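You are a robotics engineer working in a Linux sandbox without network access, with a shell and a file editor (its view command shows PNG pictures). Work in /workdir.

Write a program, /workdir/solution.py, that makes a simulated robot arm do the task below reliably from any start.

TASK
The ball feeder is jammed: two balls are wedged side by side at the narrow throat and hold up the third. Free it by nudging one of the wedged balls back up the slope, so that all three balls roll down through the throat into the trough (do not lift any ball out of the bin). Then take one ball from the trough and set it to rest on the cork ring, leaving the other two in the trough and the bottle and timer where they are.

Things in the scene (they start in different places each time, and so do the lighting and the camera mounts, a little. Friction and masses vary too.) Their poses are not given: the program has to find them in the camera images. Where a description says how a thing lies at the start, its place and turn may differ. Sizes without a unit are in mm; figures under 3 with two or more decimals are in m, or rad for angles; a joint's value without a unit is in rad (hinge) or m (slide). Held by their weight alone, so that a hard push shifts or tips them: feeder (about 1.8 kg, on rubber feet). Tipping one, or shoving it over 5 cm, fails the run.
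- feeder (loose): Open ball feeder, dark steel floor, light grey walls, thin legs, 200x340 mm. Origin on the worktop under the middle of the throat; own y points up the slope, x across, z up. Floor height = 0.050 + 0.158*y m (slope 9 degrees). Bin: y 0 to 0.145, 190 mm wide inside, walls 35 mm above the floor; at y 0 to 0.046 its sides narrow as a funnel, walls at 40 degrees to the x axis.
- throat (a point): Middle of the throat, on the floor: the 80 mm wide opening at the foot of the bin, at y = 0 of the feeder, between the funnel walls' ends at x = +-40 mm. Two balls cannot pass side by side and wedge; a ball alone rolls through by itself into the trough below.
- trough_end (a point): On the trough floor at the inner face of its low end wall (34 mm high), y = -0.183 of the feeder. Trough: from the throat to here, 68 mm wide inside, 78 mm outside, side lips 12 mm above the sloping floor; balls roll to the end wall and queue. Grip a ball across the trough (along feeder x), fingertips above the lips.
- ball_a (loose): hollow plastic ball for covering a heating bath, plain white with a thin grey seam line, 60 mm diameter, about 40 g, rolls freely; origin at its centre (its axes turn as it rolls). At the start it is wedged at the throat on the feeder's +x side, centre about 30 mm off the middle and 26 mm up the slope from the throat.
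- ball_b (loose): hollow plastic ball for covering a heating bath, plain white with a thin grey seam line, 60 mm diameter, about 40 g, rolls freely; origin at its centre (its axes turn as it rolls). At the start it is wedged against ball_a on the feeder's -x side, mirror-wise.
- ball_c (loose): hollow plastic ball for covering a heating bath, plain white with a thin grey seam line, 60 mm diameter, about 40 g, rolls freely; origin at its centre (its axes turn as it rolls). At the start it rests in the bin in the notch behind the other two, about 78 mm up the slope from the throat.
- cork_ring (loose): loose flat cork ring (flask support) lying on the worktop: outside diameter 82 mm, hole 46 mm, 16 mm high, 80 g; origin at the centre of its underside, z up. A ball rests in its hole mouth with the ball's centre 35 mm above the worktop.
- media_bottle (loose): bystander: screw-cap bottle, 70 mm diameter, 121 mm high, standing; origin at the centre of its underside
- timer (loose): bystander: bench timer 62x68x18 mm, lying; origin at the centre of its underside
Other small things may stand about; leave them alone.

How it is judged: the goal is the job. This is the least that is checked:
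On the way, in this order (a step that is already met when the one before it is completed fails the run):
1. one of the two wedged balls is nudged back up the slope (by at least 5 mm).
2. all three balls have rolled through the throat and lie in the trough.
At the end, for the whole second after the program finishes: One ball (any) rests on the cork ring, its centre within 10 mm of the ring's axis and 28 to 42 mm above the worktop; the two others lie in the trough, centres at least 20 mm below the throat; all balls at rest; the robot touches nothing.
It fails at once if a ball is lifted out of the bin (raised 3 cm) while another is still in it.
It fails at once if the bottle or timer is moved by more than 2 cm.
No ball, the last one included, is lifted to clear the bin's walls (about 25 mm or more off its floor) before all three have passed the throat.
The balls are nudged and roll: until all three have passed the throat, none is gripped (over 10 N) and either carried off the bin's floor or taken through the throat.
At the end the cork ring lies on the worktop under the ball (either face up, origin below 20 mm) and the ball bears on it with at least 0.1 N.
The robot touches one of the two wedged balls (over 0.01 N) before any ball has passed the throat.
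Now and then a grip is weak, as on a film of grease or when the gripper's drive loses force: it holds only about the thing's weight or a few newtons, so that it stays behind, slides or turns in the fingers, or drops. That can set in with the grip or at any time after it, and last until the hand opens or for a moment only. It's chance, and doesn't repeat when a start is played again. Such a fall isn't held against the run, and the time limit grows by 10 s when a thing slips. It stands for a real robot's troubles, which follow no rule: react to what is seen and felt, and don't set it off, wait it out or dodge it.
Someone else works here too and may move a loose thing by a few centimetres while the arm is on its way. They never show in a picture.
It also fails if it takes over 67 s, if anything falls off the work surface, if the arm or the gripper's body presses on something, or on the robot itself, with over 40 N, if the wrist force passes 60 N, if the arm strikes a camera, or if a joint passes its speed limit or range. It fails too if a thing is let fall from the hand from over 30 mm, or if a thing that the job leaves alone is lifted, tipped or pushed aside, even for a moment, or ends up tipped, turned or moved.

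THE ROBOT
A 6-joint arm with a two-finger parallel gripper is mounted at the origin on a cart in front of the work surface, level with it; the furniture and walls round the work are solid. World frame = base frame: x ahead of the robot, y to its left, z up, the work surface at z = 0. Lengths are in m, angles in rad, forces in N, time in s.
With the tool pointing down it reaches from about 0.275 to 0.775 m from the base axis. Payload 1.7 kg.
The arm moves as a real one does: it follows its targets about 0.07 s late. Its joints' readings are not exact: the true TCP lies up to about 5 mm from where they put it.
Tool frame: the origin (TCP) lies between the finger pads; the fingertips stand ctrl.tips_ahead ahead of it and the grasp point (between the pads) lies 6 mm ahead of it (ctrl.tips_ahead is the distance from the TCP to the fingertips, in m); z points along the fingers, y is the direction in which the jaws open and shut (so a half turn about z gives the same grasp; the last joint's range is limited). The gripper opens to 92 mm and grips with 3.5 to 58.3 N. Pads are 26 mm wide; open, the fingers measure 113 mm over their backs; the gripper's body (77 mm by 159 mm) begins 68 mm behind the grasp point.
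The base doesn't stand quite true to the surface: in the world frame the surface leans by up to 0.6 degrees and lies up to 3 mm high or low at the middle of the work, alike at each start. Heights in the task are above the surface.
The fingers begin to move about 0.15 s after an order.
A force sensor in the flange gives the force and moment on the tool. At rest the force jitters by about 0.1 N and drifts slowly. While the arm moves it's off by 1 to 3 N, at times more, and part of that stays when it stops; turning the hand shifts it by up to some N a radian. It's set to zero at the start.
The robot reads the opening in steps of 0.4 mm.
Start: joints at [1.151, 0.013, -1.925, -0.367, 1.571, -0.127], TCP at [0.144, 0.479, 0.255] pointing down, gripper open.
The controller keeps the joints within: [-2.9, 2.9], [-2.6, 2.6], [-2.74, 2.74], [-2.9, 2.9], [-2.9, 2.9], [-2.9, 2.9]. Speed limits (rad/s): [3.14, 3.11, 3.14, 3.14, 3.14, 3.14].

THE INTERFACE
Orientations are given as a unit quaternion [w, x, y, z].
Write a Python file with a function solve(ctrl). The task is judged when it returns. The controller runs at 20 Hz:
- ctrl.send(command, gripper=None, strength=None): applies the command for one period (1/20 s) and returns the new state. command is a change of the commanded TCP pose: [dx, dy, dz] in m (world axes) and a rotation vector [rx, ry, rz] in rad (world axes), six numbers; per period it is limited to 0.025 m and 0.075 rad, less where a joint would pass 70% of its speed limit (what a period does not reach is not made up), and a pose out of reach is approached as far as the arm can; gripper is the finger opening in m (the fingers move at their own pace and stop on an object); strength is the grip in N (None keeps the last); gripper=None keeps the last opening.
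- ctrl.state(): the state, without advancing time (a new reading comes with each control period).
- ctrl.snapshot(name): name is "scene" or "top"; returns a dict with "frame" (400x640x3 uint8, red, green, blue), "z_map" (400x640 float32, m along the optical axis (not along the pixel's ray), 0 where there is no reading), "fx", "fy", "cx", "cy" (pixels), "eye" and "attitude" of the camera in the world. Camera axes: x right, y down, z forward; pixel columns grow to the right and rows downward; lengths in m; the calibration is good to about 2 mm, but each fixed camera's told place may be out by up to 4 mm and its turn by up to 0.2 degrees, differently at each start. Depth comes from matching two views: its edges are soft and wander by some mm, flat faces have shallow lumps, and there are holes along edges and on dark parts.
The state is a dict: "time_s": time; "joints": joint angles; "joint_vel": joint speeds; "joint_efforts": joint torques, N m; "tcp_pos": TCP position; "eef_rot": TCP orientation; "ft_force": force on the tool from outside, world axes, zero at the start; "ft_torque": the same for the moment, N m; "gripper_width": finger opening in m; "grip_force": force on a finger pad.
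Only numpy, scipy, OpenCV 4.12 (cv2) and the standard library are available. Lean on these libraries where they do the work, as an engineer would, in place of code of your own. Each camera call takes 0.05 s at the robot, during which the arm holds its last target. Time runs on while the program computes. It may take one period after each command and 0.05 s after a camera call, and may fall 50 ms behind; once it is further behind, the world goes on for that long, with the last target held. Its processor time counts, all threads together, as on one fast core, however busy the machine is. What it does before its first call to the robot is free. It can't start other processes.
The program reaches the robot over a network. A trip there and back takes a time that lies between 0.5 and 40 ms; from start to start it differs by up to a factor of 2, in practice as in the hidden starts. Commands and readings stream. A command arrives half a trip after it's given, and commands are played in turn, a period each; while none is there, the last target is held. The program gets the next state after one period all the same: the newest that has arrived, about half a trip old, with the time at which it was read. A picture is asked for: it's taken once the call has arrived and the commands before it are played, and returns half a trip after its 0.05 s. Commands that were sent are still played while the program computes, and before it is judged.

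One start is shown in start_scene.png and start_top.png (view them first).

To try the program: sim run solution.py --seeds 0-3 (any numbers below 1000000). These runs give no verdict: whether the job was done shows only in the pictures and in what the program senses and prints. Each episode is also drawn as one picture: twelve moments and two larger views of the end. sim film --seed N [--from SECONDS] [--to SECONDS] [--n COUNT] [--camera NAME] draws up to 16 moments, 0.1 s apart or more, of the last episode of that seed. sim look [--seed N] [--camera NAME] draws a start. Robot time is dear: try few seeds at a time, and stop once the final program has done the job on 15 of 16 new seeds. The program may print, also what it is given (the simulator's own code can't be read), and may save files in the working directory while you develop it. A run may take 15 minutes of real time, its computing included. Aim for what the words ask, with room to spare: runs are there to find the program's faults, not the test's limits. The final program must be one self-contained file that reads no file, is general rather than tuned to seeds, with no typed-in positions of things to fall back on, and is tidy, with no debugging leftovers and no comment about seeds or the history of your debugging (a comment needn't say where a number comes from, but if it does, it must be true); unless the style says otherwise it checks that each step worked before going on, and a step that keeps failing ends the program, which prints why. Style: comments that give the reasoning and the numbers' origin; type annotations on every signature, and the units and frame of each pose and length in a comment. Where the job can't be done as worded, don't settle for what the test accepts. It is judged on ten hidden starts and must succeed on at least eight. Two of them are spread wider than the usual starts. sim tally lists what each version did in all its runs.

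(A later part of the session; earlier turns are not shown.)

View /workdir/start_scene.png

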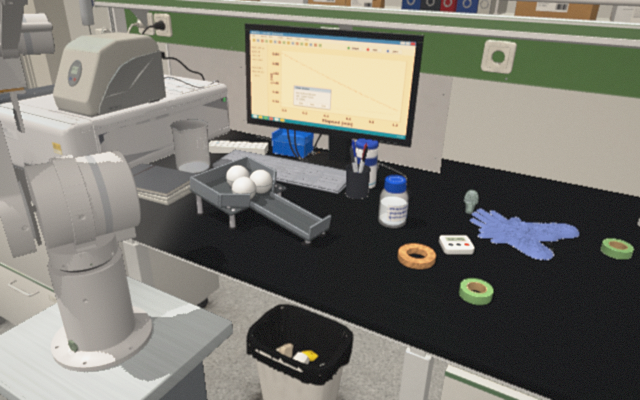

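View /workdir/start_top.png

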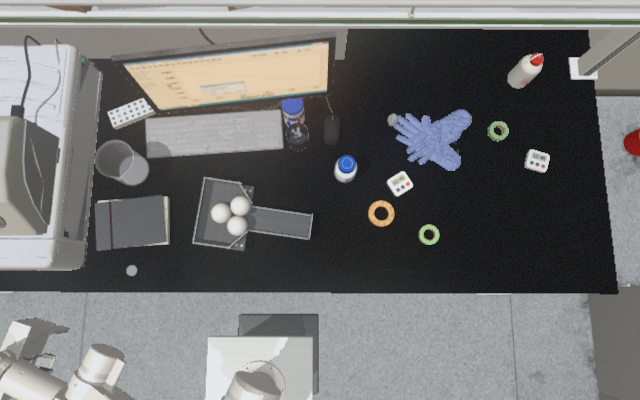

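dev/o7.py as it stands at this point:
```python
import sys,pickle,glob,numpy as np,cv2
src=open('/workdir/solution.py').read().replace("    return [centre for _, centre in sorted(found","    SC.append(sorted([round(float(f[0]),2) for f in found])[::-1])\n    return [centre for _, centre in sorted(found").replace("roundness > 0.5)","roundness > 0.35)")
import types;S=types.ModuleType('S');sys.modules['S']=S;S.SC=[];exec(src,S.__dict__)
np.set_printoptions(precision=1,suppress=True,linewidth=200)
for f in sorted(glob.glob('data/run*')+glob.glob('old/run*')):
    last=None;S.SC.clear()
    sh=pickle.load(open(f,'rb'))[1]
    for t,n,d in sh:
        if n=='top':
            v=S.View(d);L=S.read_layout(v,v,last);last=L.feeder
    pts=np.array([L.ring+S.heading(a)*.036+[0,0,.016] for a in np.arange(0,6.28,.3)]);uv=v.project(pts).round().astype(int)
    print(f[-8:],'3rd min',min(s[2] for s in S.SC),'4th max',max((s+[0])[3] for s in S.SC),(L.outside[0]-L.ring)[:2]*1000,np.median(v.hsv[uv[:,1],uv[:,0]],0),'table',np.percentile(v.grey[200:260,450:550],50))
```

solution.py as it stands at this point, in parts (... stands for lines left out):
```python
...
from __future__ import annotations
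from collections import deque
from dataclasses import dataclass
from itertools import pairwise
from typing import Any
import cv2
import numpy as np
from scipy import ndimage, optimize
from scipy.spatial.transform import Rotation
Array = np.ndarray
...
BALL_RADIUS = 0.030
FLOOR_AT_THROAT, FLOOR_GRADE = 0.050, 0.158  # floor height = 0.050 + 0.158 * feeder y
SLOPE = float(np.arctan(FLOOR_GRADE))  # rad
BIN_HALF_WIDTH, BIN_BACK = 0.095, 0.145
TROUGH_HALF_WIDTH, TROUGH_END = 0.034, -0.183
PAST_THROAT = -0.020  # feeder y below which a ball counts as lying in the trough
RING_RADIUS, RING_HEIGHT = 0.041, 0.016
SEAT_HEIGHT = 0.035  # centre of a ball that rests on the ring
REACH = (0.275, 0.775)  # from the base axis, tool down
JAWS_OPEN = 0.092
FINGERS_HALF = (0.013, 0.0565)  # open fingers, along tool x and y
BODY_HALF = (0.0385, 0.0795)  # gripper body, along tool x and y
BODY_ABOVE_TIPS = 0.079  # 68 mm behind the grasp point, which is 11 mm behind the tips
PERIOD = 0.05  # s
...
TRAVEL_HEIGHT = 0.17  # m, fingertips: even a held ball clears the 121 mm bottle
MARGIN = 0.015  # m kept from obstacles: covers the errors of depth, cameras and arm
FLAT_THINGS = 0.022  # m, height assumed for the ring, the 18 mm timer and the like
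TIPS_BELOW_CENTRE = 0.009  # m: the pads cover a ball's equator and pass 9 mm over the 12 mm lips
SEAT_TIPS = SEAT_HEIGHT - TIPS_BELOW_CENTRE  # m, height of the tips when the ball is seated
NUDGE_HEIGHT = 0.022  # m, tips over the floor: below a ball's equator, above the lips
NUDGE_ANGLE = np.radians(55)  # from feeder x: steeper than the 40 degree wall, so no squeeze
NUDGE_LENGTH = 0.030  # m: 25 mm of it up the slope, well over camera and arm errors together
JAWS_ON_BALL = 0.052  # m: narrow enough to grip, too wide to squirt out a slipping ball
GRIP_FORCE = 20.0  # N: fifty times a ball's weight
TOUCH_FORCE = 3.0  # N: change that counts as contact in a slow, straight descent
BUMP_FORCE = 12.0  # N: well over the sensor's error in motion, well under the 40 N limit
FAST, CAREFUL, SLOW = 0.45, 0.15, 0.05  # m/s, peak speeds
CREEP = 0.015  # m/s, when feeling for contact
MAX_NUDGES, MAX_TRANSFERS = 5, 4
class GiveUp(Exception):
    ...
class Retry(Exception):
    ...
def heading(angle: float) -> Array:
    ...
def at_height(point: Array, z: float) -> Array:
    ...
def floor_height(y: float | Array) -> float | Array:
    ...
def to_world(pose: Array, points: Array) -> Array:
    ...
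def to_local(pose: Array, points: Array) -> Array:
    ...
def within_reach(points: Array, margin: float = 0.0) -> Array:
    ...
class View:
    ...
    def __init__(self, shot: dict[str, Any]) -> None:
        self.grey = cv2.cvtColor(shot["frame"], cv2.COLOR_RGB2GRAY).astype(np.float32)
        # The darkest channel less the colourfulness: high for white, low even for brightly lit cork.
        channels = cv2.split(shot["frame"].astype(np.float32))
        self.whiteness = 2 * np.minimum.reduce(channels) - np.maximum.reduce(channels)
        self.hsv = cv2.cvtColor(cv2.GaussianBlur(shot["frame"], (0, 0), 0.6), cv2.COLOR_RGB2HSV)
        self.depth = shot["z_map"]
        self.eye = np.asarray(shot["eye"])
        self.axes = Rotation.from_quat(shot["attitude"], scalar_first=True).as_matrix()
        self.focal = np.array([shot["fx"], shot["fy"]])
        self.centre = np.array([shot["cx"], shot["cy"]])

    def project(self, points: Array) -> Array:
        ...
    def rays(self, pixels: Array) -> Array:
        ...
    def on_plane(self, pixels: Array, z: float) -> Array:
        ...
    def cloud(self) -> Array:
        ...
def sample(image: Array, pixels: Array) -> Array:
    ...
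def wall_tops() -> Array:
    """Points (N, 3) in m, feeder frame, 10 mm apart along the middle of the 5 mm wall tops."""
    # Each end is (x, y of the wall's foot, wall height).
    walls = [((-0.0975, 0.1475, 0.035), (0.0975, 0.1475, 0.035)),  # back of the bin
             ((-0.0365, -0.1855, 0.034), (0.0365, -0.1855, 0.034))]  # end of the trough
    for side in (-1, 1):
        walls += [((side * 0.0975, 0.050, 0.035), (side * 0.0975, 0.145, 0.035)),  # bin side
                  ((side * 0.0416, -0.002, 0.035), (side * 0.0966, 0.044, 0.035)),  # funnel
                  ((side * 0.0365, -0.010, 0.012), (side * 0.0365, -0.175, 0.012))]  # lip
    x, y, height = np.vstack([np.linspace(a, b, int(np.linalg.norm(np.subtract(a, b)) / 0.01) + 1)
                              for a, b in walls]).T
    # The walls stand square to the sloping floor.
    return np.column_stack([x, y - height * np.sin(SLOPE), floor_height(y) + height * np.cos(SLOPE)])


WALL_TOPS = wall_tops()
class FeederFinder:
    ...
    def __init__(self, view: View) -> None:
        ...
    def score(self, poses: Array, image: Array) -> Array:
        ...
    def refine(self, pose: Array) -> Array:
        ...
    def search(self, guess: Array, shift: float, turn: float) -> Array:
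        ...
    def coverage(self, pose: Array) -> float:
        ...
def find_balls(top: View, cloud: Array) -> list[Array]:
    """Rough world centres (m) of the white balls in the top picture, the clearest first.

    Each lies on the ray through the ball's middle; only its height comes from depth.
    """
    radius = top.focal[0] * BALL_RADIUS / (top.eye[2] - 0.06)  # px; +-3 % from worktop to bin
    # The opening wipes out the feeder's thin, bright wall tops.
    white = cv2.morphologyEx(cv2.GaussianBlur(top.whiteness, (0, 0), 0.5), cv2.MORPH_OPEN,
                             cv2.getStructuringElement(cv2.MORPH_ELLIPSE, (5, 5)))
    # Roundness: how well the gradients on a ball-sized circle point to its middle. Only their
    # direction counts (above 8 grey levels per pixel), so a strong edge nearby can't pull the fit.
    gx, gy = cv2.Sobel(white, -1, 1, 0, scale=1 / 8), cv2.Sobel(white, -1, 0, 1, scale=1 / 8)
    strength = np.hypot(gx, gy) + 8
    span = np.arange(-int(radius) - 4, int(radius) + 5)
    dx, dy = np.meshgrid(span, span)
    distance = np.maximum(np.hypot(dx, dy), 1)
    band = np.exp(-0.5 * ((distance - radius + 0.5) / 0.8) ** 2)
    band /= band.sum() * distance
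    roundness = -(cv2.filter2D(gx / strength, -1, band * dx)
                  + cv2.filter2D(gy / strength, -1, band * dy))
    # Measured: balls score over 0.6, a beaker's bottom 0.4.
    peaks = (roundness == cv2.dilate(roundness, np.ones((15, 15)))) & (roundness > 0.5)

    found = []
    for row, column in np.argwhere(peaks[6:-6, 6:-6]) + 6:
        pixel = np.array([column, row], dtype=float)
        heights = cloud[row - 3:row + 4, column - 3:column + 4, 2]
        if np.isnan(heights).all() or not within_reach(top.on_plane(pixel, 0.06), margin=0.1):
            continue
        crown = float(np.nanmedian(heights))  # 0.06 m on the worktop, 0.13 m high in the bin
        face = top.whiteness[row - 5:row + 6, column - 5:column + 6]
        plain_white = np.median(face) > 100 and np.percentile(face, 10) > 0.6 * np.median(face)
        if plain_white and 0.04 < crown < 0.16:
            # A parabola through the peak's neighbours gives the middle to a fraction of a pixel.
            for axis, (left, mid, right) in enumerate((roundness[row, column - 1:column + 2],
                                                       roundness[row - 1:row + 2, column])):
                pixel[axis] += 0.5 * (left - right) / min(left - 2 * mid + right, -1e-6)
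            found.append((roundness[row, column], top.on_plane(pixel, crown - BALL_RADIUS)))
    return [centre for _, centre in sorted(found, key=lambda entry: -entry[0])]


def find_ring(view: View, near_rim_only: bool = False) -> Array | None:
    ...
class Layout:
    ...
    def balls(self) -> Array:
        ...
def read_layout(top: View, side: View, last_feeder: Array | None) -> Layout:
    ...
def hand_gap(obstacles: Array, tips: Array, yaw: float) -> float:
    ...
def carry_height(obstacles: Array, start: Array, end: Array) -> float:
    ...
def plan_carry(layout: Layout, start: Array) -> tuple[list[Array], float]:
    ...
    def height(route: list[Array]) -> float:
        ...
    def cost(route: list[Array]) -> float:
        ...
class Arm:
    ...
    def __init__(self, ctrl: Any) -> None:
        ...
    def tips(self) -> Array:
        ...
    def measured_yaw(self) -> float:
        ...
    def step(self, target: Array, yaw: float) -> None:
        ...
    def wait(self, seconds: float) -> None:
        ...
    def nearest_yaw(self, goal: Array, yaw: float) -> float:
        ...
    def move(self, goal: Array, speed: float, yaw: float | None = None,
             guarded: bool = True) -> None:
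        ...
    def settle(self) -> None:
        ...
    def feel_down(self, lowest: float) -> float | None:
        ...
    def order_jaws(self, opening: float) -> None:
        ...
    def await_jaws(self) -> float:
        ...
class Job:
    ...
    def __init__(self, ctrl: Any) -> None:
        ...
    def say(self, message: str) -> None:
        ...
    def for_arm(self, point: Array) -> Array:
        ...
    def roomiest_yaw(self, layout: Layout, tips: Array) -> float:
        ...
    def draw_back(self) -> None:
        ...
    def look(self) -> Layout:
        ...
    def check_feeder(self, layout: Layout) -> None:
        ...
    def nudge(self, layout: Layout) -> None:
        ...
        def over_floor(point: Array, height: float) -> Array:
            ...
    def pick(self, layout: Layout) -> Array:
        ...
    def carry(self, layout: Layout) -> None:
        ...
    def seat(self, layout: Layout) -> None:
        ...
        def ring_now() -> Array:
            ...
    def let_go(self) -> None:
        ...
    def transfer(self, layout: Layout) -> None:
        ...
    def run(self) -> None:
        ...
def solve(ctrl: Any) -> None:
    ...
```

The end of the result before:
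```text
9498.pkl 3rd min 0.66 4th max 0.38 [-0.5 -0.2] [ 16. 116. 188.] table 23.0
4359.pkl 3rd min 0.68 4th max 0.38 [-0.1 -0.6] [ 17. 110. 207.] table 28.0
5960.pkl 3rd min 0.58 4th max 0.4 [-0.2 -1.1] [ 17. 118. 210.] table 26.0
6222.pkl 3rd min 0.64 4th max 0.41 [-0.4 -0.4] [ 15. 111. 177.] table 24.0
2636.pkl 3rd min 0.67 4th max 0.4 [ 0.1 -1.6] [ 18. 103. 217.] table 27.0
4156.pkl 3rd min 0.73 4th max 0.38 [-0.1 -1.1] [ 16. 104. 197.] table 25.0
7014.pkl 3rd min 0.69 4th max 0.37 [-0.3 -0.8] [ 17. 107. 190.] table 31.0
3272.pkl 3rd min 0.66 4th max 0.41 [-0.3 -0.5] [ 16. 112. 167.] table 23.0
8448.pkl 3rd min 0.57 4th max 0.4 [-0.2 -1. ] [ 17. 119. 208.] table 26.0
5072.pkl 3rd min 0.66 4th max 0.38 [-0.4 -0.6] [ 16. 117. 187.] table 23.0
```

```bash
cd /workdir; python3 - <<'E'
s=open('solution.py').read()
def rep(a,b,n=1):
    global s
    assert s.count(a)==n,(a,s.count(a))
    s=s.replace(a,b)
i=s.index('        self.grey = cv2.cvtColor');j=s.index('        self.depth = shot')
s=s[:i]+'''        # The light varies. The brighter half of a picture is mostly grey or white (floor, arm,
        # casings), so scaling its median to a neutral 150 evens out both tint and brightness.
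        sparse = shot["frame"][::4, ::4].reshape(-1, 3).astype(np.float32)
        typical = np.median(sparse[sparse.sum(axis=1) >= np.median(sparse.sum(axis=1))], axis=0)
        frame = np.minimum(shot["frame"] * (150 / typical), 255).astype(np.uint8)
        self.grey = cv2.cvtColor(frame, cv2.COLOR_RGB2GRAY).astype(np.float32)
        self.hsv = cv2.cvtColor(cv2.GaussianBlur(frame, (0, 0), 0.6), cv2.COLOR_RGB2HSV)
        # The darkest channel less the colourfulness: high for white, low even for well-lit cork.
        channels = cv2.split(frame.astype(np.float32))
        self.whiteness = 2 * np.minimum.reduce(channels) - np.maximum.reduce(channels)
'''+s[j:]
open('solution.py','w').write(s)
E
python3 dev/o7.py
cat > dev/o8.py <<'E'
import sys,pickle,glob,numpy as np
sys.path.insert(0,'/workdir');import solution as S
np.set_printoptions(precision=1,suppress=True,linewidth=200)
for f in sorted(glob.glob('data/run*')):
    sh=pickle.load(open(f,'rb'))[1];res=[]
    for g in([1,1,1],[.6,.6,.6],[1.2,1.2,1.2],[1.05,.95,.75],[.8,.9,1.1]):
        V=lambda d:S.View(dict(d,frame=np.clip(d['frame']*np.array(g),0,255).astype(np.uint8)))
        last=None;ok=True;pts=[]
        for t,n,d in sh:
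            v=V(d)
            if n=='top':
                L=S.read_layout(v,v,last);last=L.feeder;ok&=len(S.find_balls(v,v.cloud()))==3 and L.ring is not None
            else:
                r=S.find_ring(v,True);pts.append(r[:2] if r is not None else [9,9])
        pts=np.array(pts)
        if g==[1,1,1]: ref=pts; print(f[-8:],np.abs(np.diff(pts,axis=0)).max(1)*1000)
        res.append((ok,round(float(np.abs(pts-ref).max()*1000),1)))
    print('   ',res)
E
python3 dev/o8.py
```

```text
9498.pkl 3rd min 0.69 4th max 0.37 [-0.2  0.1] [ 16. 108. 176.] table 22.0
4359.pkl 3rd min 0.65 4th max 0.39 [-0.3 -0.9] [ 16. 114. 194.] table 25.0
5960.pkl 3rd min 0.65 4th max 0.41 [-0.4 -0.9] [ 17. 106. 187.] table 23.0
6222.pkl 3rd min 0.66 4th max 0.4 [-0.5 -0.5] [ 14. 107. 176.] table 24.0
2636.pkl 3rd min 0.61 4th max 0.39 [-0.1 -1.3] [ 18. 112. 205.] table 25.0
4156.pkl 3rd min 0.71 4th max 0.36 [-0.1 -1.1] [ 16. 104. 181.] table 23.0
7014.pkl 3rd min 0.67 4th max 0.37 [-0.2 -0.8] [ 17. 108. 181.] table 29.0
3272.pkl 3rd min 0.7 4th max 0.43 [-0.3 -0.4] [ 16. 106. 168.] table 24.0
8448.pkl 3rd min 0.65 4th max 0.4 [-0.5 -1. ] [ 17. 108. 188.] table 24.0
5072.pkl 3rd min 0.7 4th max 0.37 [-0.5 -0.6] [ 16. 108. 169.] table 22.0
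9498.pkl [ 0.3  0.2  0.6  0.4  1.  16.5  1.1  0.1  0.1]
    [(True, 0.0), (True, 0.7), (True, 0.3), (True, 0.5), (True, 0.3)]
4359.pkl [0.2 0.2 0.1 0.3 0.3 0.1 0.  0.8 0.2]
    [(True, 0.0), (True, 0.3), (True, 0.3), (True, 0.3), (True, 0.3)]
5960.pkl [0.1 0.1 0.1 0.1 0.2 0.2 0.1 0.4 0.1]
    [(True, 0.0), (True, 0.2), (True, 0.3), (True, 0.2), (True, 0.1)]
6222.pkl [ 0.2 21.7  0.3  0.2  0.5  0.3  0.2  0.1  0.8  0.4  0.6  0.1]
    [(True, 0.0), (True, 0.3), (True, 0.3), (True, 0.4), (True, 0.5)]
2636.pkl [0.1 0.  0.1 0.2 0.1 0.  0.1 0.1 0.2 0.  0.1 0.2 0.3 0.4 0.2]
    [(True, 0.0), (True, 0.3), (True, 0.3), (True, 0.2), (True, 0.2)]
4156.pkl [0.  0.4 0.8 0.3 1.  1.2 1.3 0.6 0.2 0.5 0.4 0.9 0.8 1.3 0.4]
    [(True, 0.0), (True, 1.3), (True, 0.8), (True, 0.6), (True, 1.0)]
7014.pkl [0.2 0.2 0.2 0.1 0.4 0.1 0.1 0.1 0.3 0.2 0.  0.3 1.2 0.2 0.2]
    [(True, 0.0), (True, 0.2), (True, 0.2), (True, 0.2), (True, 0.2)]
```

```bash
cd /workdir; cat > dev/weak.py <<'E'

_send=_W.send;_k=[0]
def _s2(s,*a,**k):
    st=dict(_send(s,*a,**k))
    if st['grip_force']>15 and 55e-3<st['gripper_width']<62e-3 and _k[0]<45: _k[0]+=1;st['grip_force']=3.0
    return st
_W.send=_s2
E
python3 dev/mk.py dev/weak.py; sim run dev/h.py --seeds 4; awk 'length>100{print FILENAME": "FNR}' solution.py; sed -n '/^class Arm/,$p' solution.py
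```

```text
seed 4: ran (39.48 s, 0.43 s of it while the program computed)
  peaks (forces smoothed over 0.04 s; joint_speed as a share of its limit): {'wrist_N': 10.24, 'joint_speed': 0.47}
  printed:
       feeder [ 550.8   73.  -254.7] [[32.0, 26.0], [-31.0, 26.0], [1.0, 81.0]] [ 464.  -227.5]
    [  0.7 s] balls: 3 in the bin, 0 in the trough, 0 outside
       feel 14.4 above limit
       z_offset 0.4
    [ 10.8 s] balls: 0 in the bin, 3 in the trough, 0 outside
       route 3 h 58
       feel None above limit
    [ 18.3 s] the grip is weak; looking again
    [ 21.4 s] balls: 0 in the bin, 3 in the trough, 0 outside
       route 3 h 58
       side ring [ 465.6 -227.5]
       side ring [ 465.5 -227.5]
       feel 8.6 above limit
       side ring [ 465.6 -227.6]
    [ 38.0 s] balls: 0 in the bin, 2 in the trough, 1 outside
    [ 38.0 s] done: the ball is seen 0.3 mm off the ring's axis
    /workdir/data/run_217665063.pkl
seed 4 drawn, picture: /workdir/pics/film_20_4.png
1 run
solution.py: 174
class Arm:
    """Straight moves of the fingertips (world, m), with the tool pointing down."""

    def __init__(self, ctrl: Any) -> None:
        self.ctrl = ctrl
        self.state = ctrl.state()
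        self.target, self.yaw = self.tips(), self.measured_yaw()  # the commanded pose
        # The force sensor's offset wanders as the arm moves and turns, so a reading is compared
        # with that of 0.3 s before: a contact builds up much faster than that.
        self.forces = deque([self.state["ft_force"]], maxlen=7)  # world, N
        self.holding = False  # if set, moves watch that the ball stays between the pads

    def tips(self) -> Array:
        """Measured position of the fingertips (world, m)."""
        return self.state["tcp_pos"] - np.array([0.0, 0.0, self.ctrl.tips_ahead])

    def measured_yaw(self) -> float:
        """Measured world heading (rad) of tool x."""
        x_axis = Rotation.from_quat(self.state["eef_rot"], scalar_first=True).apply([1, 0, 0])
        return float(np.arctan2(x_axis[1], x_axis[0]))

    def step(self, target: Array, yaw: float) -> None:
        """Command the tips to `target` (world, m) and `yaw` (rad) for one period."""
        self.state = self.ctrl.send([*(target - self.target), 0.0, 0.0, yaw - self.yaw])
        self.target, self.yaw = target, yaw
        self.forces.append(self.state["ft_force"])
        # Jaws that get to their ordered opening have nothing between them.
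        if self.holding and self.state["gripper_width"] < JAWS_ON_BALL + 0.0015:
            self.holding = False
            raise Retry("the ball slipped from the fingers")

    def wait(self, seconds: float) -> None:
        """Hold the pose for `seconds`."""
        for _ in range(round(seconds / PERIOD)):
            self.step(self.target, self.yaw)

    def nearest_yaw(self, goal: Array, yaw: float) -> float:
        """Of `yaw` (world, rad) and its half turns, the nearest one the wrist has at `goal` (m)."""
        # With the tool down the last joint follows the base's swing, less the hand's turn.
        swing = np.arctan2(goal[1], goal[0]) - np.arctan2(self.target[1], self.target[0])
        turn = (yaw - self.yaw + np.pi / 2) % np.pi - np.pi / 2
        wrist = self.state["joints"][5] + swing - turn
        if abs(wrist) > 2.6:  # rad; the range ends at 2.9
            turn += np.pi * np.sign(wrist)
        return self.yaw + turn

    def move(self, goal: Array, speed: float, yaw: float | None = None,
             guarded: bool = True) -> None:
        """Move to `goal` (world, m) and `yaw` (rad) at a peak `speed` (m/s); stop on a bump."""
        start, start_yaw = self.target, self.yaw
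        turn = 0.0 if yaw is None else self.nearest_yaw(goal, yaw) - start_yaw
        distance = np.linalg.norm(goal - start)
        # The smooth-step profile peaks at 1.5 times its mean speed and at an acceleration of
        # 6 * distance / time^2, kept to 2 m/s^2; the controller allows turns of 1.5 rad/s.
        duration = max(1.5 * distance / speed, np.sqrt(3 * distance), 1.5 * abs(turn) / 1.3)
        steps = max(int(np.ceil(duration / PERIOD)), 1)
        # A line that would cut close past the base is bent round it.
        keep_out = min(REACH[0] + 0.04, np.hypot(*start[:2]), np.hypot(*goal[:2]))
        for t in np.arange(1, steps + 1) / steps:
            share = t * t * (3 - 2 * t)
            point = start + share * (goal - start)
            point[:2] *= max(1.0, keep_out / np.hypot(*point[:2]))
            self.step(point, start_yaw + share * turn)
            if guarded and np.linalg.norm(self.forces[-1] - self.forces[0]) > BUMP_FORCE:
                self.step(self.tips(), self.yaw)
                raise Retry("the hand bumped into something")

    def settle(self) -> None:
        """Let the arm catch up, and make up whatever the controller's limits cut from a move."""
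        self.wait(0.2)
        goal, yaw = self.target, self.yaw
        lag = (yaw - self.measured_yaw() + np.pi) % (2 * np.pi) - np.pi
        if np.linalg.norm(goal - self.tips()) > 0.002 or abs(lag) > 0.02:
            self.target, self.yaw = self.tips(), yaw - lag
            self.move(goal, CAREFUL, yaw)
            self.wait(0.2)

    def feel_down(self, lowest: float) -> float | None:
        """Creep down; the tips' world height (m) at contact, or None if none above `lowest` (m)."""
        self.wait(0.3)  # forget the braking forces of the move before
        while self.target[2] > lowest:
            self.step(self.target - np.array([0.0, 0.0, CREEP * PERIOD]), self.yaw)
            if self.forces[-1][2] - min(force[2] for force in self.forces) > TOUCH_FORCE:
                height = float(self.tips()[2])
                self.step(at_height(self.target, height + 0.001), self.yaw)  # take the load off
                return height
        return None

    def order_jaws(self, opening: float) -> None:
        """Start the fingers toward `opening` (m)."""
        self.state = self.ctrl.send([0.0] * 6, gripper=opening, strength=GRIP_FORCE)

    def await_jaws(self) -> float:
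        """Wait until the fingers have stopped; returns the opening (m)."""
        widths = [self.state["gripper_width"]]
        for _ in range(50):
            self.wait(PERIOD)
            widths.append(self.state["gripper_width"])
            # The first 0.3 s cover the 0.15 s in which the fingers don't yet answer.
            if len(widths) > 6 and np.ptp(widths[-3:]) < 0.0005:
                break
        return float(widths[-1])


# ------------------------------------------------------------------------------------ The job


class Job:
    """The look-and-act loop."""

    def __init__(self, ctrl: Any) -> None:
        self.ctrl = ctrl
        self.arm = Arm(ctrl)
        self.lookout = self.arm.target.copy()  # world, m: from its start the arm hides nothing
        self.feeder: Array | None = None  # last world pose
        self.doubted: Array | None = None  # its world pose before it last seemed to have moved
        self.z_offset = 0.0  # m: height the arm reads, less true height over the worktop
        self.floor_felt = False

    def say(self, message: str) -> None:
        """Print a line of progress with the robot's time."""
        print(f"[{self.arm.state['time_s']:5.1f} s] {message}")

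    def for_arm(self, point: Array) -> Array:
        """A point (world, m) with its height over the worktop turned into the arm's reading."""
        return point + np.array([0.0, 0.0, self.z_offset])

    def roomiest_yaw(self, layout: Layout, tips: Array) -> float:
        """World yaw (rad) with most room for the open hand at `tips` (world, m)."""
        arm = self.arm
        yaws = [arm.nearest_yaw(tips, arm.yaw + turn) for turn in np.radians(np.arange(0, 180, 15))]
        # Unturned, the error with which the ball was gripped cancels at the ring, since one camera
        # gave both places: so a turn must gain 10 mm of room for each radian.
        return max(yaws, key=lambda yaw: hand_gap(layout.obstacles, tips, yaw)
                   - 0.01 * abs(yaw - arm.yaw))

    def draw_back(self) -> None:
        """Rise straight up and return to where the cameras see all of the work."""
        arm = self.arm
        arm.move(at_height(arm.target, max(arm.target[2], TRAVEL_HEIGHT)), FAST, guarded=False)
        arm.move(self.lookout, FAST, arm.yaw, guarded=False)
        arm.settle()

    def look(self) -> Layout:
        """Take pictures until two in a row show three balls at rest, and the ring."""
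        before, trouble = np.empty((0, 3)), ""
        for _ in range(30):  # about 8 s, in which a dropped ball can roll out
            try:
                layout = read_layout(View(self.ctrl.snapshot("top")),
                                     View(self.ctrl.snapshot("scene")), self.feeder)
            except Retry as error:
                trouble = str(error)
            else:
                self.feeder, balls = layout.feeder, layout.balls()
                if len(balls) != 3:
                    trouble = f"{len(balls)} balls seen instead of 3"
                elif layout.ring is None:
                    trouble = "the cork ring isn't seen"
                elif len(before) == 3 and np.abs(balls - before).max() < 0.002:
                    return layout
                else:
                    trouble = "the balls don't come to rest"
                before = balls
            self.arm.wait(0.15)
        raise GiveUp(trouble)

    def check_feeder(self, layout: Layout) -> None:
        """Raise Retry if the feeder has been moved since the look.

        The hand now hides it from above, so the scene camera compares it with its own earlier
        picture, in which that camera's calibration error cancels.
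        """
        if self.doubted is not None and np.abs(layout.feeder - self.doubted).max() < 0.004:
            return  # the top camera has shown the last alarm to be false: this view is too poor
        then = FeederFinder(layout.side_view).refine(layout.feeder)
        finder = FeederFinder(View(self.ctrl.snapshot("scene")))
        now = finder.search(then, 0.056, 0.18)
        shift = np.linalg.norm(to_world(now, WALL_TOPS) - to_world(then, WALL_TOPS), axis=1).max()
        if shift > 0.008 and finder.score(now, finder.fine) > 1.2 * finder.score(then, finder.fine):
            self.doubted = layout.feeder
            raise Retry(f"the feeder seems to have moved by about {shift * 1000:.0f} mm")

    def nudge(self, layout: Layout) -> None:
        """Push a wedged ball up along its funnel wall with the shut fingers, from the throat."""
        arm = self.arm
        # Of the two lowest balls push the one that is already behind, so the other goes first.
        ball = layout.in_bin[:2][-1]
        angle = NUDGE_ANGLE if ball[0] > 0 else np.pi - NUDGE_ANGLE  # feeder frame
        reach = BALL_RADIUS + FINGERS_HALF[0]  # from the fingers' axis to the ball's centre

        def over_floor(point: Array, height: float) -> Array:
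            """Arm target (world, m) `height` (m) over the floor at `point` (feeder frame, m)."""
            local = at_height(point, floor_height(point[1]) + height)
            return self.for_arm(to_world(layout.feeder, local))

        # Go down on the trough's centre line, 12 mm clear of the lowest ball.
        entry = np.array([0.0, layout.in_bin[0][1] - reach - 0.012, 0.0])
        contact = ball - reach * heading(angle)
        arm.order_jaws(0.0)
        arm.move(at_height(over_floor(entry, 0.0), TRAVEL_HEIGHT), FAST, layout.feeder[2] + angle)
        arm.move(over_floor(entry, 0.075), CAREFUL)  # just above the balls' tops
        arm.settle()
        self.check_feeder(layout)
        if not self.floor_felt:
            # Arm and worktop may each be several mm out in height, and the later grip has only
            # 9 mm over the lips: so measure the height on the trough's floor, once.
            arm.move(over_floor(entry, 0.012), CAREFUL)
            floor = over_floor(entry, 0.0)[2]
            touched = arm.feel_down(floor - 0.012)
            if touched is None:
                raise Retry("the trough's floor wasn't felt")
            # The fingers' uphill edge touches first.
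            self.z_offset = touched - floor - FLOOR_GRADE * FINGERS_HALF[0]
            self.floor_felt = True
            # Unguarded, as the loss of the contact force would look like a bump.
            arm.move(over_floor(entry, NUDGE_HEIGHT), CAREFUL, guarded=False)
            arm.wait(0.2)
        else:
            arm.move(over_floor(entry, NUDGE_HEIGHT), SLOW * 1.5)
        arm.move(over_floor(contact, NUDGE_HEIGHT), SLOW)
        arm.move(over_floor(contact + NUDGE_LENGTH * heading(angle), NUDGE_HEIGHT), SLOW)
        arm.wait(0.5)  # the freed ball rolls ahead meanwhile

    def pick(self, layout: Layout) -> Array:
        """Grip the ball outside the feeder, if there is one, else the last in the queue.

        Returns where the tips are then (world, m).
        """
        arm = self.arm
        if layout.outside:
            ball = layout.outside[0]
            yaw = self.roomiest_yaw(layout, at_height(ball, ball[2] - TIPS_BELOW_CENTRE))
        else:
            # No ball leans on the last one, so the others stay put. It usually lies against a lip;
            # aiming a little toward the middle keeps the jaws from pressing it into that lip.
            ball = to_world(layout.feeder, layout.in_trough[-1] * [0.7, 1.0, 1.0])
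            yaw = layout.feeder[2] + np.pi / 2  # tool y across the trough
        if not within_reach(ball):
            raise GiveUp("the ball lies out of reach")
        grip = self.for_arm(at_height(ball, ball[2] - TIPS_BELOW_CENTRE))
        arm.order_jaws(JAWS_OPEN)
        arm.move(at_height(grip, TRAVEL_HEIGHT), FAST, yaw)
        arm.move(at_height(grip, grip[2] + 0.055), CAREFUL)  # just above the ball's top
        arm.settle()
        if not layout.outside:
            self.check_feeder(layout)
        arm.move(grip, SLOW * 1.5)
        arm.wait(0.1)
        arm.order_jaws(JAWS_ON_BALL)
        width = arm.await_jaws()
        if abs(width - 2 * BALL_RADIUS) > 0.004:
            self.let_go()
            raise Retry(f"the jaws shut to {width * 1000:.0f} mm, not on a ball's equator")
        arm.holding = True
        return grip

    def carry(self, layout: Layout) -> None:
        """Take the gripped ball to just above the ring, slowly enough that a drop rolls little."""
        arm = self.arm
        route, height = plan_carry(layout, arm.target)
        height += self.z_offset
        # Out of the trough, 45 mm of lift take the ball's underside over the funnel walls' ends.
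        lift = height if layout.outside else max(height, arm.target[2] + 0.045)
        arm.move(at_height(arm.target, lift), CAREFUL / 2)
        if arm.state["grip_force"] < GRIP_FORCE / 2:
            raise Retry("the grip is weak")
        arm.move(at_height(route[0], lift), CAREFUL)
        for point in route[:-1]:
            arm.move(at_height(point, height), CAREFUL)
        arm.move(at_height(layout.ring, height), CAREFUL,
                 self.roomiest_yaw(layout, at_height(layout.ring, SEAT_TIPS)))

    def seat(self, layout: Layout) -> None:
        """Lower the ball until the ring bears it, following the ring if that has been moved."""
        arm = self.arm
        hover, aim = arm.target[2], layout.ring
        then = find_ring(layout.side_view, near_rim_only=True)

        def ring_now() -> Array:
            """The ring's world centre (m): the top camera's, plus the shift seen from the side."""
            now = find_ring(View(self.ctrl.snapshot("scene")), near_rim_only=True)
            return aim if then is None or now is None else layout.ring + now - then

        arm.settle()
        ring = ring_now()
        for _ in range(3):
            if np.linalg.norm(ring - aim) > 0.005:  # more than the scene camera's scatter
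                self.say(f"the ring was moved by {np.linalg.norm(ring - aim) * 1000:.0f} mm")
                hover = max(hover, carry_height(layout.obstacles, aim, ring) + self.z_offset)
                aim = ring
                arm.move(at_height(arm.target, hover), CAREFUL)
                arm.move(at_height(aim, hover), CAREFUL / 2,
                         self.roomiest_yaw(layout, at_height(aim, SEAT_TIPS)))
            seat = self.for_arm(at_height(aim, SEAT_TIPS))
            arm.move(at_height(seat, seat[2] + 0.018), CAREFUL / 2)  # 7 mm above a hit on the rim
            # A weakly held ball slides up in the jaws unfelt; so stop before the tips meet cork.
            arm.feel_down(seat[2] - 0.007)
            ring = ring_now()
            # The ring's mouth, 23 mm in radius, centres a ball that is let go well inside it.
            if np.linalg.norm(ring - aim) < 0.012:
                return
        raise Retry("the ring won't stay under the ball")

    def let_go(self) -> None:
        """Open the jaws where they are."""
        self.arm.holding = False
        self.arm.order_jaws(JAWS_OPEN)
        self.arm.await_jaws()

    def transfer(self, layout: Layout) -> None:
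        """Move one ball to the ring; if that goes wrong while it is held, put it back."""
        arm = self.arm
        grip = self.pick(layout)
        grip_yaw = arm.yaw
        try:
            self.carry(layout)
            self.seat(layout)
        except Retry:
            if arm.holding:
                if np.linalg.norm((arm.target - grip)[:2]) > 0.003:
                    arm.move(at_height(arm.target, TRAVEL_HEIGHT), CAREFUL, guarded=False)
                    arm.move(at_height(grip, TRAVEL_HEIGHT), CAREFUL, grip_yaw)
                arm.move(at_height(grip, grip[2] + 0.012), CAREFUL)
                arm.feel_down(grip[2])
                self.let_go()
            raise
        self.let_go()

    def run(self) -> None:
        """Look and act until a ball is seen resting on the ring and two in the trough."""
        nudges = transfers = 0
        while True:
            layout = self.look()
            self.say(f"balls: {len(layout.in_bin)} in the bin, {len(layout.in_trough)} in the "
                     f"trough, {len(layout.outside)} outside")
            if len(layout.in_trough) == 2 and layout.outside:
                off_axis = np.linalg.norm((layout.outside[0] - layout.ring)[:2])
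                # Within the mouth's 23 mm radius a ball can only rest centred, so the allowance
                # is for the error of measuring.
                if off_axis < 0.014:
                    self.say(f"done: the ball is seen {off_axis * 1000:.1f} mm off the ring's axis")
                    return
            if len(layout.outside) > 1:
                raise GiveUp("more than one ball has left the feeder")
            try:
                if layout.in_bin:
                    nudges += 1
                    if nudges > MAX_NUDGES:
                        raise GiveUp(f"the feeder is still jammed after {MAX_NUDGES} attempts")
                    self.nudge(layout)
                else:
                    transfers += 1
                    if transfers > MAX_TRANSFERS:
                        raise GiveUp(f"no ball is on the ring after {MAX_TRANSFERS} attempts")
                    self.transfer(layout)
            except Retry as error:
                self.say(f"{error}; looking again")
            self.draw_back()


def solve(ctrl: Any) -> None:
    """Do the job, or print why it had to stop."""
    cv2.setNumThreads(1)  # all threads' time counts against the robot's clock
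    try:
        Job(ctrl).run()
    except GiveUp as error:
        print(f"Stopped: {error}")
```

```bash
cd /workdir; python3 - <<'E'
s=open('solution.py').read()
a='''    return np.column_stack([x, y - height * np.sin(SLOPE), floor_height(y) + height * np.cos(SLOPE)])'''
assert a in s
s=s.replace(a,'''    return np.column_stack([x, y - height * np.sin(SLOPE),
                            floor_height(y) + height * np.cos(SLOPE)])''')
s=s.replace("Measured: balls score over 0.6, a beaker's bottom 0.4.","Measured: balls score over 0.6, a beaker's bottom about 0.4.")
open('solution.py','w').write(s)
E
sim run solution.py --seeds 100-107 --film
```

```text
seed 100: ran (39.96 s, 0.23 s of it while the program computed)
  peaks (forces smoothed over 0.04 s; joint_speed as a share of its limit): {'wrist_N': 18.8, 'joint_speed': 0.49}
  printed:
    [  0.5 s] balls: 3 in the bin, 0 in the trough, 0 outside
    [ 11.4 s] balls: 2 in the bin, 1 in the trough, 0 outside
    [ 21.4 s] balls: 0 in the bin, 3 in the trough, 0 outside
    [ 38.5 s] balls: 0 in the bin, 2 in the trough, 1 outside
    [ 38.5 s] done: the ball is seen 0.4 mm off the ring's axis
seed 101: ran (39.98 s, 0.3 s of it while the program computed)
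  peaks (forces smoothed over 0.04 s; joint_speed as a share of its limit): {'wrist_N': 16.43, 'joint_speed': 0.55}
  printed:
    [  0.6 s] balls: 3 in the bin, 0 in the trough, 0 outside
    [ 11.0 s] balls: 2 in the bin, 1 in the trough, 0 outside
    [ 20.9 s] balls: 0 in the bin, 3 in the trough, 0 outside
    [ 38.6 s] balls: 0 in the bin, 2 in the trough, 1 outside
    [ 38.6 s] done: the ball is seen 1.4 mm off the ring's axis
seed 102: ran (30.46 s, 0.16 s of it while the program computed)
  peaks (forces smoothed over 0.04 s; joint_speed as a share of its limit): {'wrist_N': 17.42, 'joint_speed': 0.55}; upsets: ['cork_ring was moved 26 mm at 18.2 s']
  printed:
    [  0.4 s] balls: 3 in the bin, 0 in the trough, 0 outside
    [ 11.0 s] balls: 0 in the bin, 3 in the trough, 0 outside
    [ 21.4 s] the ring was moved by 25 mm
    [ 29.0 s] balls: 0 in the bin, 2 in the trough, 1 outside
    [ 29.0 s] done: the ball is seen 0.7 mm off the ring's axis
seed 103: ran (30.57 s, 0.23 s of it while the program computed)
  peaks (forces smoothed over 0.04 s; joint_speed as a share of its limit): {'wrist_N': 15.79, 'joint_speed': 0.45}; upsets: ['cork_ring was moved 18 mm at 18.3 s']
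  printed:
    [  0.5 s] balls: 3 in the bin, 0 in the trough, 0 outside
    [ 11.3 s] balls: 0 in the bin, 3 in the trough, 0 outside
    [ 21.5 s] the ring was moved by 18 mm
    [ 29.2 s] balls: 0 in the bin, 2 in the trough, 1 outside
    [ 29.2 s] done: the ball is seen 1.4 mm off the ring's axis
seed 104: ran (38.53 s, 0.22 s of it while the program computed)
  peaks (forces smoothed over 0.04 s; joint_speed as a share of its limit): {'wrist_N': 13.13, 'joint_speed': 0.51}
  printed:
    [  0.5 s] balls: 3 in the bin, 0 in the trough, 0 outside
    [ 10.8 s] balls: 2 in the bin, 1 in the trough, 0 outside
    [ 20.2 s] balls: 0 in the bin, 3 in the trough, 0 outside
    [ 37.1 s] balls: 0 in the bin, 2 in the trough, 1 outside
    [ 37.1 s] done: the ball is seen 0.8 mm off the ring's axis
seed 105: ran (29.76 s, 0.2 s of it while the program computed)
  peaks (forces smoothed over 0.04 s; joint_speed as a share of its limit): {'wrist_N': 20.06, 'joint_speed': 0.53}; upsets: ['cork_ring was moved 29 mm at 18.9 s']
  printed:
    [  0.5 s] balls: 3 in the bin, 0 in the trough, 0 outside
    [ 10.3 s] balls: 0 in the bin, 3 in the trough, 0 outside
    [ 20.9 s] the ring was moved by 30 mm
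    [ 28.3 s] balls: 0 in the bin, 2 in the trough, 1 outside
    [ 28.3 s] done: the ball is seen 0.9 mm off the ring's axis
seed 106: ran (40.18 s, 0.28 s of it while the program computed)
  peaks (forces smoothed over 0.04 s; joint_speed as a share of its limit): {'wrist_N': 17.68, 'joint_speed': 0.63}
  printed:
    [  0.5 s] balls: 3 in the bin, 0 in the trough, 0 outside
    [ 10.5 s] balls: 2 in the bin, 1 in the trough, 0 outside
    [ 19.3 s] balls: 0 in the bin, 3 in the trough, 0 outside
    [ 38.8 s] balls: 0 in the bin, 2 in the trough, 1 outside
    [ 38.8 s] done: the ball is seen 1.1 mm off the ring's axis
seed 107: ran (29.06 s, 0.2 s of it while the program computed)
  peaks (forces smoothed over 0.04 s; joint_speed as a share of its limit): {'wrist_N': 14.31, 'joint_speed': 0.62}
  printed:
    [  0.5 s] balls: 3 in the bin, 0 in the trough, 0 outside
    [ 10.3 s] balls: 0 in the bin, 3 in the trough, 0 outside
    [ 27.6 s] balls: 0 in the bin, 2 in the trough, 1 outside
    [ 27.6 s] done: the ball is seen 0.8 mm off the ring's axis
seed 100 drawn, picture: /workdir/pics/film_28_100.png
seed 101 drawn, picture: /workdir/pics/film_28_101.png
seed 102 drawn, picture: /workdir/pics/film_28_102.png
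seed 103 drawn, picture: /workdir/pics/film_28_103.png
seed 104 drawn, picture: /workdir/pics/film_28_104.png
seed 105 drawn, picture: /workdir/pics/film_28_105.png
seed 106 drawn, picture: /workdir/pics/film_28_106.png
seed 107 drawn, picture: /workdir/pics/film_28_107.png
8 run
```

```bash
cd /workdir; sim run solution.py --seeds 108-115 --film; python3 - <<'E'
import cv2,glob,numpy as np
ims=[]
for s in range(100,116):
    im=cv2.imread(sorted(glob.glob(f'pics/film_*_{s}.png'))[-1]);c=im[675+100:675+380,600+100:600+550].copy();cv2.putText(c,str(s),(5,270),0,.7,(0,255,255),2);ims.append(c)
cv2.imwrite('dev/s.png',np.vstack([np.hstack(ims[i:i+4]) for i in range(0,16,4)]))
E
sim tally
```

View /workdir/dev/s.png

```text
seed 108: ran (37.94 s, 0.2 s of it while the program computed)
  peaks (forces smoothed over 0.04 s; joint_speed as a share of its limit): {'wrist_N': 16.81, 'joint_speed': 0.56}; upsets: ['cork_ring was moved 27 mm at 2.7 s']
  printed:
    [  0.5 s] balls: 3 in the bin, 0 in the trough, 0 outside
    [ 10.9 s] balls: 2 in the bin, 1 in the trough, 0 outside
    [ 20.8 s] balls: 0 in the bin, 3 in the trough, 0 outside
    [ 36.5 s] balls: 0 in the bin, 2 in the trough, 1 outside
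    [ 36.5 s] done: the ball is seen 0.2 mm off the ring's axis
seed 109: ran (38.45 s, 0.26 s of it while the program computed)
  peaks (forces smoothed over 0.04 s; joint_speed as a share of its limit): {'wrist_N': 11.87, 'joint_speed': 0.53}
  printed:
    [  0.5 s] balls: 3 in the bin, 0 in the trough, 0 outside
    [ 10.9 s] balls: 2 in the bin, 1 in the trough, 0 outside
    [ 20.5 s] balls: 0 in the bin, 3 in the trough, 0 outside
    [ 37.0 s] balls: 0 in the bin, 2 in the trough, 1 outside
    [ 37.0 s] done: the ball is seen 0.8 mm off the ring's axis
seed 110: ran (27.78 s, 0.28 s of it while the program computed)
  peaks (forces smoothed over 0.04 s; joint_speed as a share of its limit): {'wrist_N': 18.02, 'joint_speed': 0.55}
  printed:
    [  0.6 s] balls: 3 in the bin, 0 in the trough, 0 outside
    [ 10.7 s] balls: 0 in the bin, 3 in the trough, 0 outside
    [ 26.4 s] balls: 0 in the bin, 2 in the trough, 1 outside
    [ 26.4 s] done: the ball is seen 0.3 mm off the ring's axis
seed 111: ran (41.01 s, 0.12 s of it while the program computed)
  peaks (forces smoothed over 0.04 s; joint_speed as a share of its limit): {'wrist_N': 17.54, 'joint_speed': 0.52}
  printed:
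    [  0.4 s] balls: 3 in the bin, 0 in the trough, 0 outside
    [ 11.7 s] balls: 2 in the bin, 1 in the trough, 0 outside
    [ 23.3 s] balls: 0 in the bin, 3 in the trough, 0 outside
    [ 39.6 s] balls: 0 in the bin, 2 in the trough, 1 outside
    [ 39.6 s] done: the ball is seen 1.0 mm off the ring's axis
seed 112: ran (29.8 s, 0.36 s of it while the program computed)
  peaks (forces smoothed over 0.04 s; joint_speed as a share of its limit): {'wrist_N': 19.41, 'joint_speed': 0.47}
  printed:
    [  0.6 s] balls: 3 in the bin, 0 in the trough, 0 outside
    [ 10.9 s] balls: 0 in the bin, 3 in the trough, 0 outside
    [ 28.4 s] balls: 0 in the bin, 2 in the trough, 1 outside
    [ 28.4 s] done: the ball is seen 0.6 mm off the ring's axis
seed 113: ran (30.37 s, 0.38 s of it while the program computed)
  peaks (forces smoothed over 0.04 s; joint_speed as a share of its limit): {'wrist_N': 14.53, 'joint_speed': 0.54}
  printed:
    [  0.7 s] balls: 3 in the bin, 0 in the trough, 0 outside
    [ 11.4 s] balls: 0 in the bin, 3 in the trough, 0 outside
    [ 28.9 s] balls: 0 in the bin, 2 in the trough, 1 outside
    [ 28.9 s] done: the ball is seen 0.6 mm off the ring's axis
seed 114: ran (40.0 s, 0.17 s of it while the program computed)
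  peaks (forces smoothed over 0.04 s; joint_speed as a share of its limit): {'wrist_N': 23.44, 'joint_speed': 0.39}
  printed:
    [  0.4 s] balls: 3 in the bin, 0 in the trough, 0 outside
    [ 11.6 s] balls: 2 in the bin, 1 in the trough, 0 outside
    [ 21.7 s] balls: 0 in the bin, 3 in the trough, 0 outside
    [ 38.6 s] balls: 0 in the bin, 2 in the trough, 1 outside
    [ 38.6 s] done: the ball is seen 0.7 mm off the ring's axis
seed 115: ran (29.69 s, 0.22 s of it while the program computed)
  peaks (forces smoothed over 0.04 s; joint_speed as a share of its limit): {'wrist_N': 11.68, 'joint_speed': 0.54}
  printed:
    [  0.5 s] balls: 3 in the bin, 0 in the trough, 0 outside
    [ 11.3 s] balls: 0 in the bin, 3 in the trough, 0 outside
    [ 28.3 s] balls: 0 in the bin, 2 in the trough, 1 outside
    [ 28.3 s] done: the ball is seen 0.9 mm off the ring's axis
seed 108 drawn, picture: /workdir/pics/film_36_108.png
seed 109 drawn, picture: /workdir/pics/film_36_109.png
seed 110 drawn, picture: /workdir/pics/film_36_110.png
seed 111 drawn, picture: /workdir/pics/film_36_111.png
seed 112 drawn, picture: /workdir/pics/film_36_112.png
seed 113 drawn, picture: /workdir/pics/film_36_113.png
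seed 114 drawn, picture: /workdir/pics/film_36_114.png
seed 115 drawn, picture: /workdir/pics/film_36_115.png
8 run
version 1, dev/cap.py: 8 runs, on seeds 0-7; peak wrist force 0 N, highest fall 0 mm, largest shift of a thing to be left alone 0 mm
version 2, dev/h.py: 2 runs, on seeds 0-1; peak wrist force 62 N, highest fall 1 mm, largest shift of a thing to be left alone 0 mm
version 3, dev/h.py: 2 runs, on seeds 2-3; peak wrist force 14 N, highest fall 562 mm, largest shift of a thing to be left alone 0 mm
version 4, dev/h.py: 4 runs, on seeds 1-4; peak wrist force 14 N, highest fall 1 mm, largest shift of a thing to be left alone 0 mm
version 5, dev/h.py: 3 runs, on seeds 5-7; peak wrist force 16 N, highest fall 40 mm, largest shift of a thing to be left alone 0 mm
version 6, dev/h.py: 1 runs, on seeds 4; peak wrist force 10 N, highest fall 0 mm, largest shift of a thing to be left alone 0 mm
version 7, solution.py as it stands: 16 runs, on seeds 100-115; peak wrist force 23 N, highest fall 1 mm, largest shift of a thing to be left alone 0 mm
```

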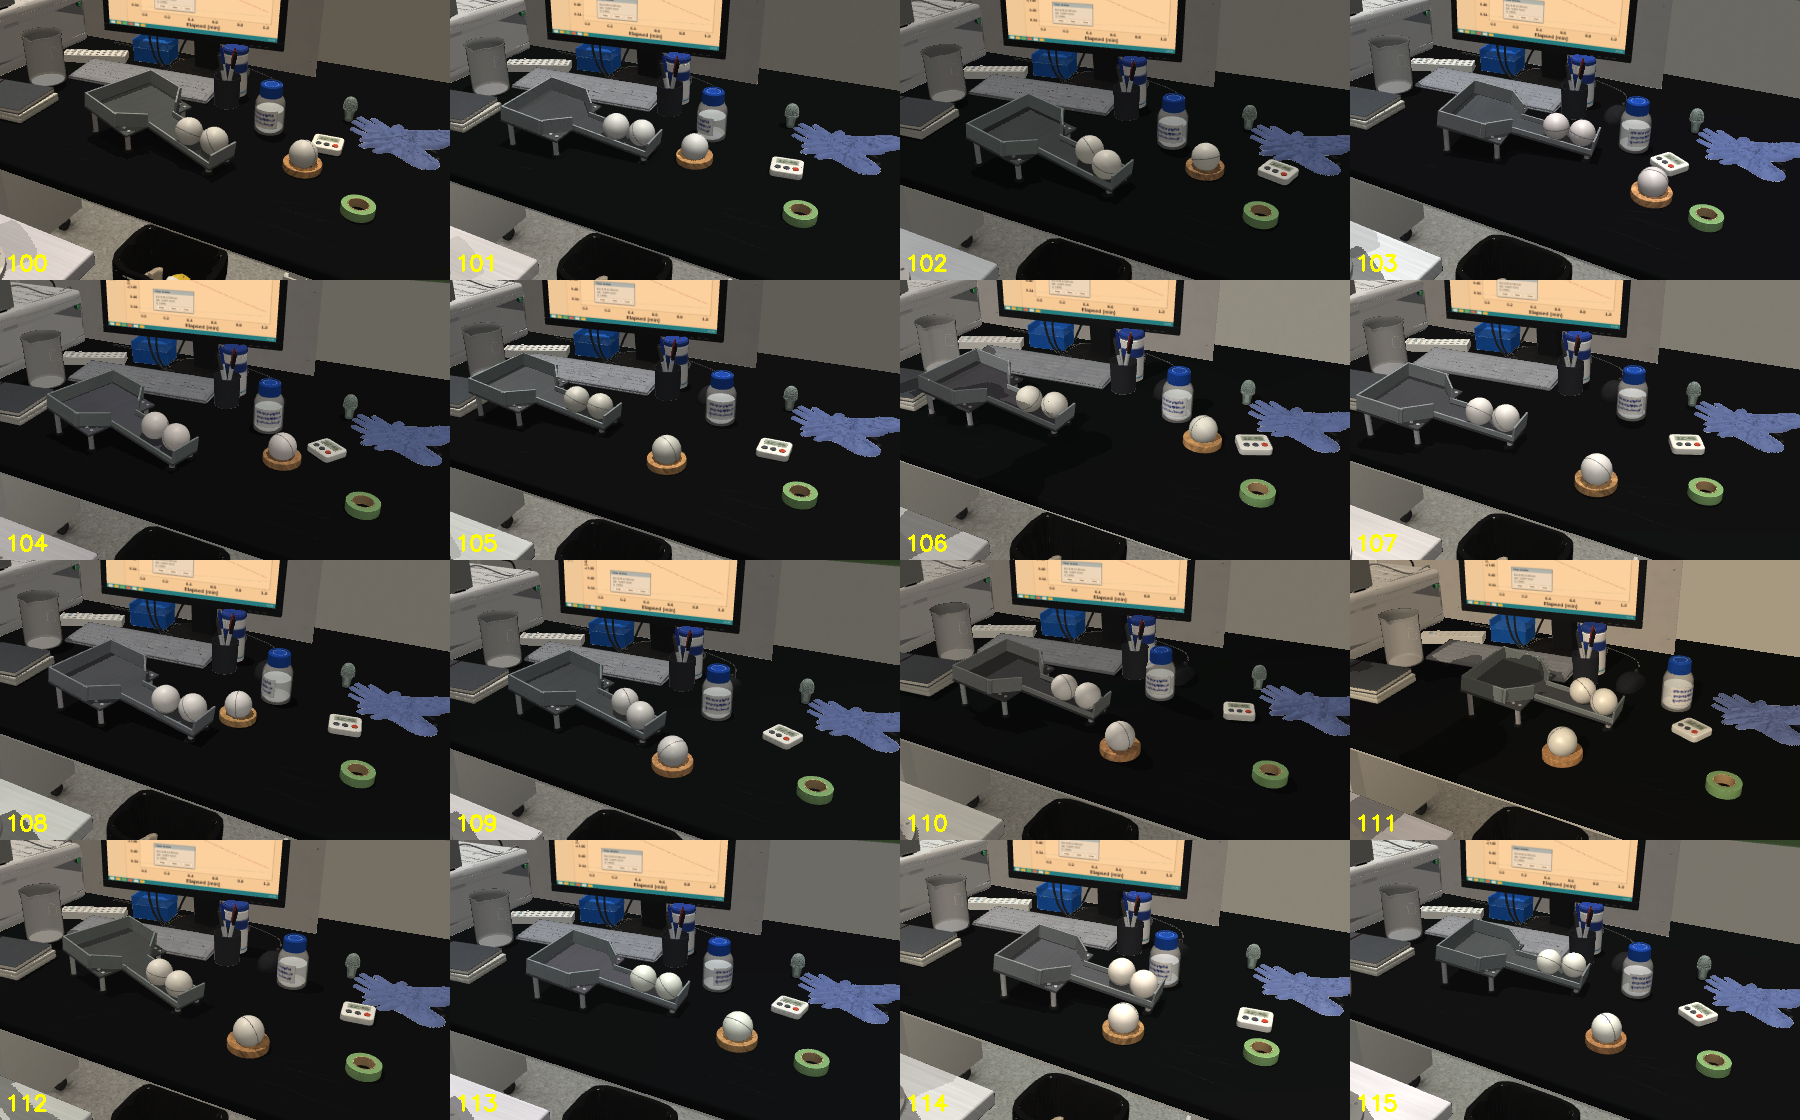

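```bash
cd /workdir; sim film --seed 114 --from 5.5 --to 9 --n 6; python3 - <<'E'
import pickle,glob,numpy as np,cv2
for f in sorted(glob.glob('data/run*')):
    log=pickle.load(open(f,'rb'))[0];F=np.array([s['ft_force'] for s in log]);d=np.linalg.norm(F[6:]-F[:-6],axis=1);t=np.array([s['time_s'] for s in log])[6:]
    i=d.argmax();m=t>7;print(f[-8:],'peak %.1f N at %.1f s; after 7 s: %.1f at %.1f'%(d[i],t[i],d[m].max(),t[m][d[m].argmax()]))
E
cp $(ls -t pics/part_*_114.png|head -1) dev/s.png
```

View /workdir/dev/s.png

```text
picture: /workdir/pics/part_2_114.png
9498.pkl peak 17.4 N at 5.0 s; after 7 s: 6.1 at 25.6
4359.pkl peak 13.5 N at 5.0 s; after 7 s: 6.1 at 26.1
5960.pkl peak 14.9 N at 5.0 s; after 7 s: 6.1 at 20.1
6222.pkl peak 14.2 N at 5.6 s; after 7 s: 6.3 at 33.0
2636.pkl peak 14.1 N at 5.4 s; after 7 s: 7.7 at 44.0
4156.pkl peak 18.7 N at 5.2 s; after 7 s: 6.6 at 8.0
7014.pkl peak 18.7 N at 5.3 s; after 7 s: 11.1 at 42.5
5063.pkl peak 13.6 N at 5.4 s; after 7 s: 6.0 at 11.9
```

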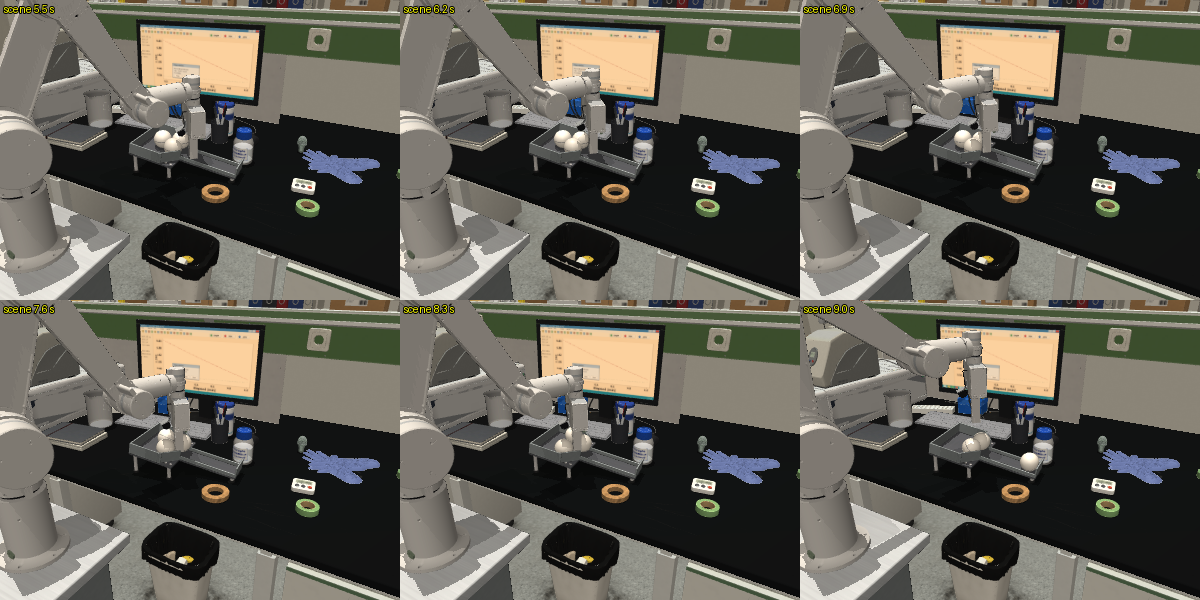

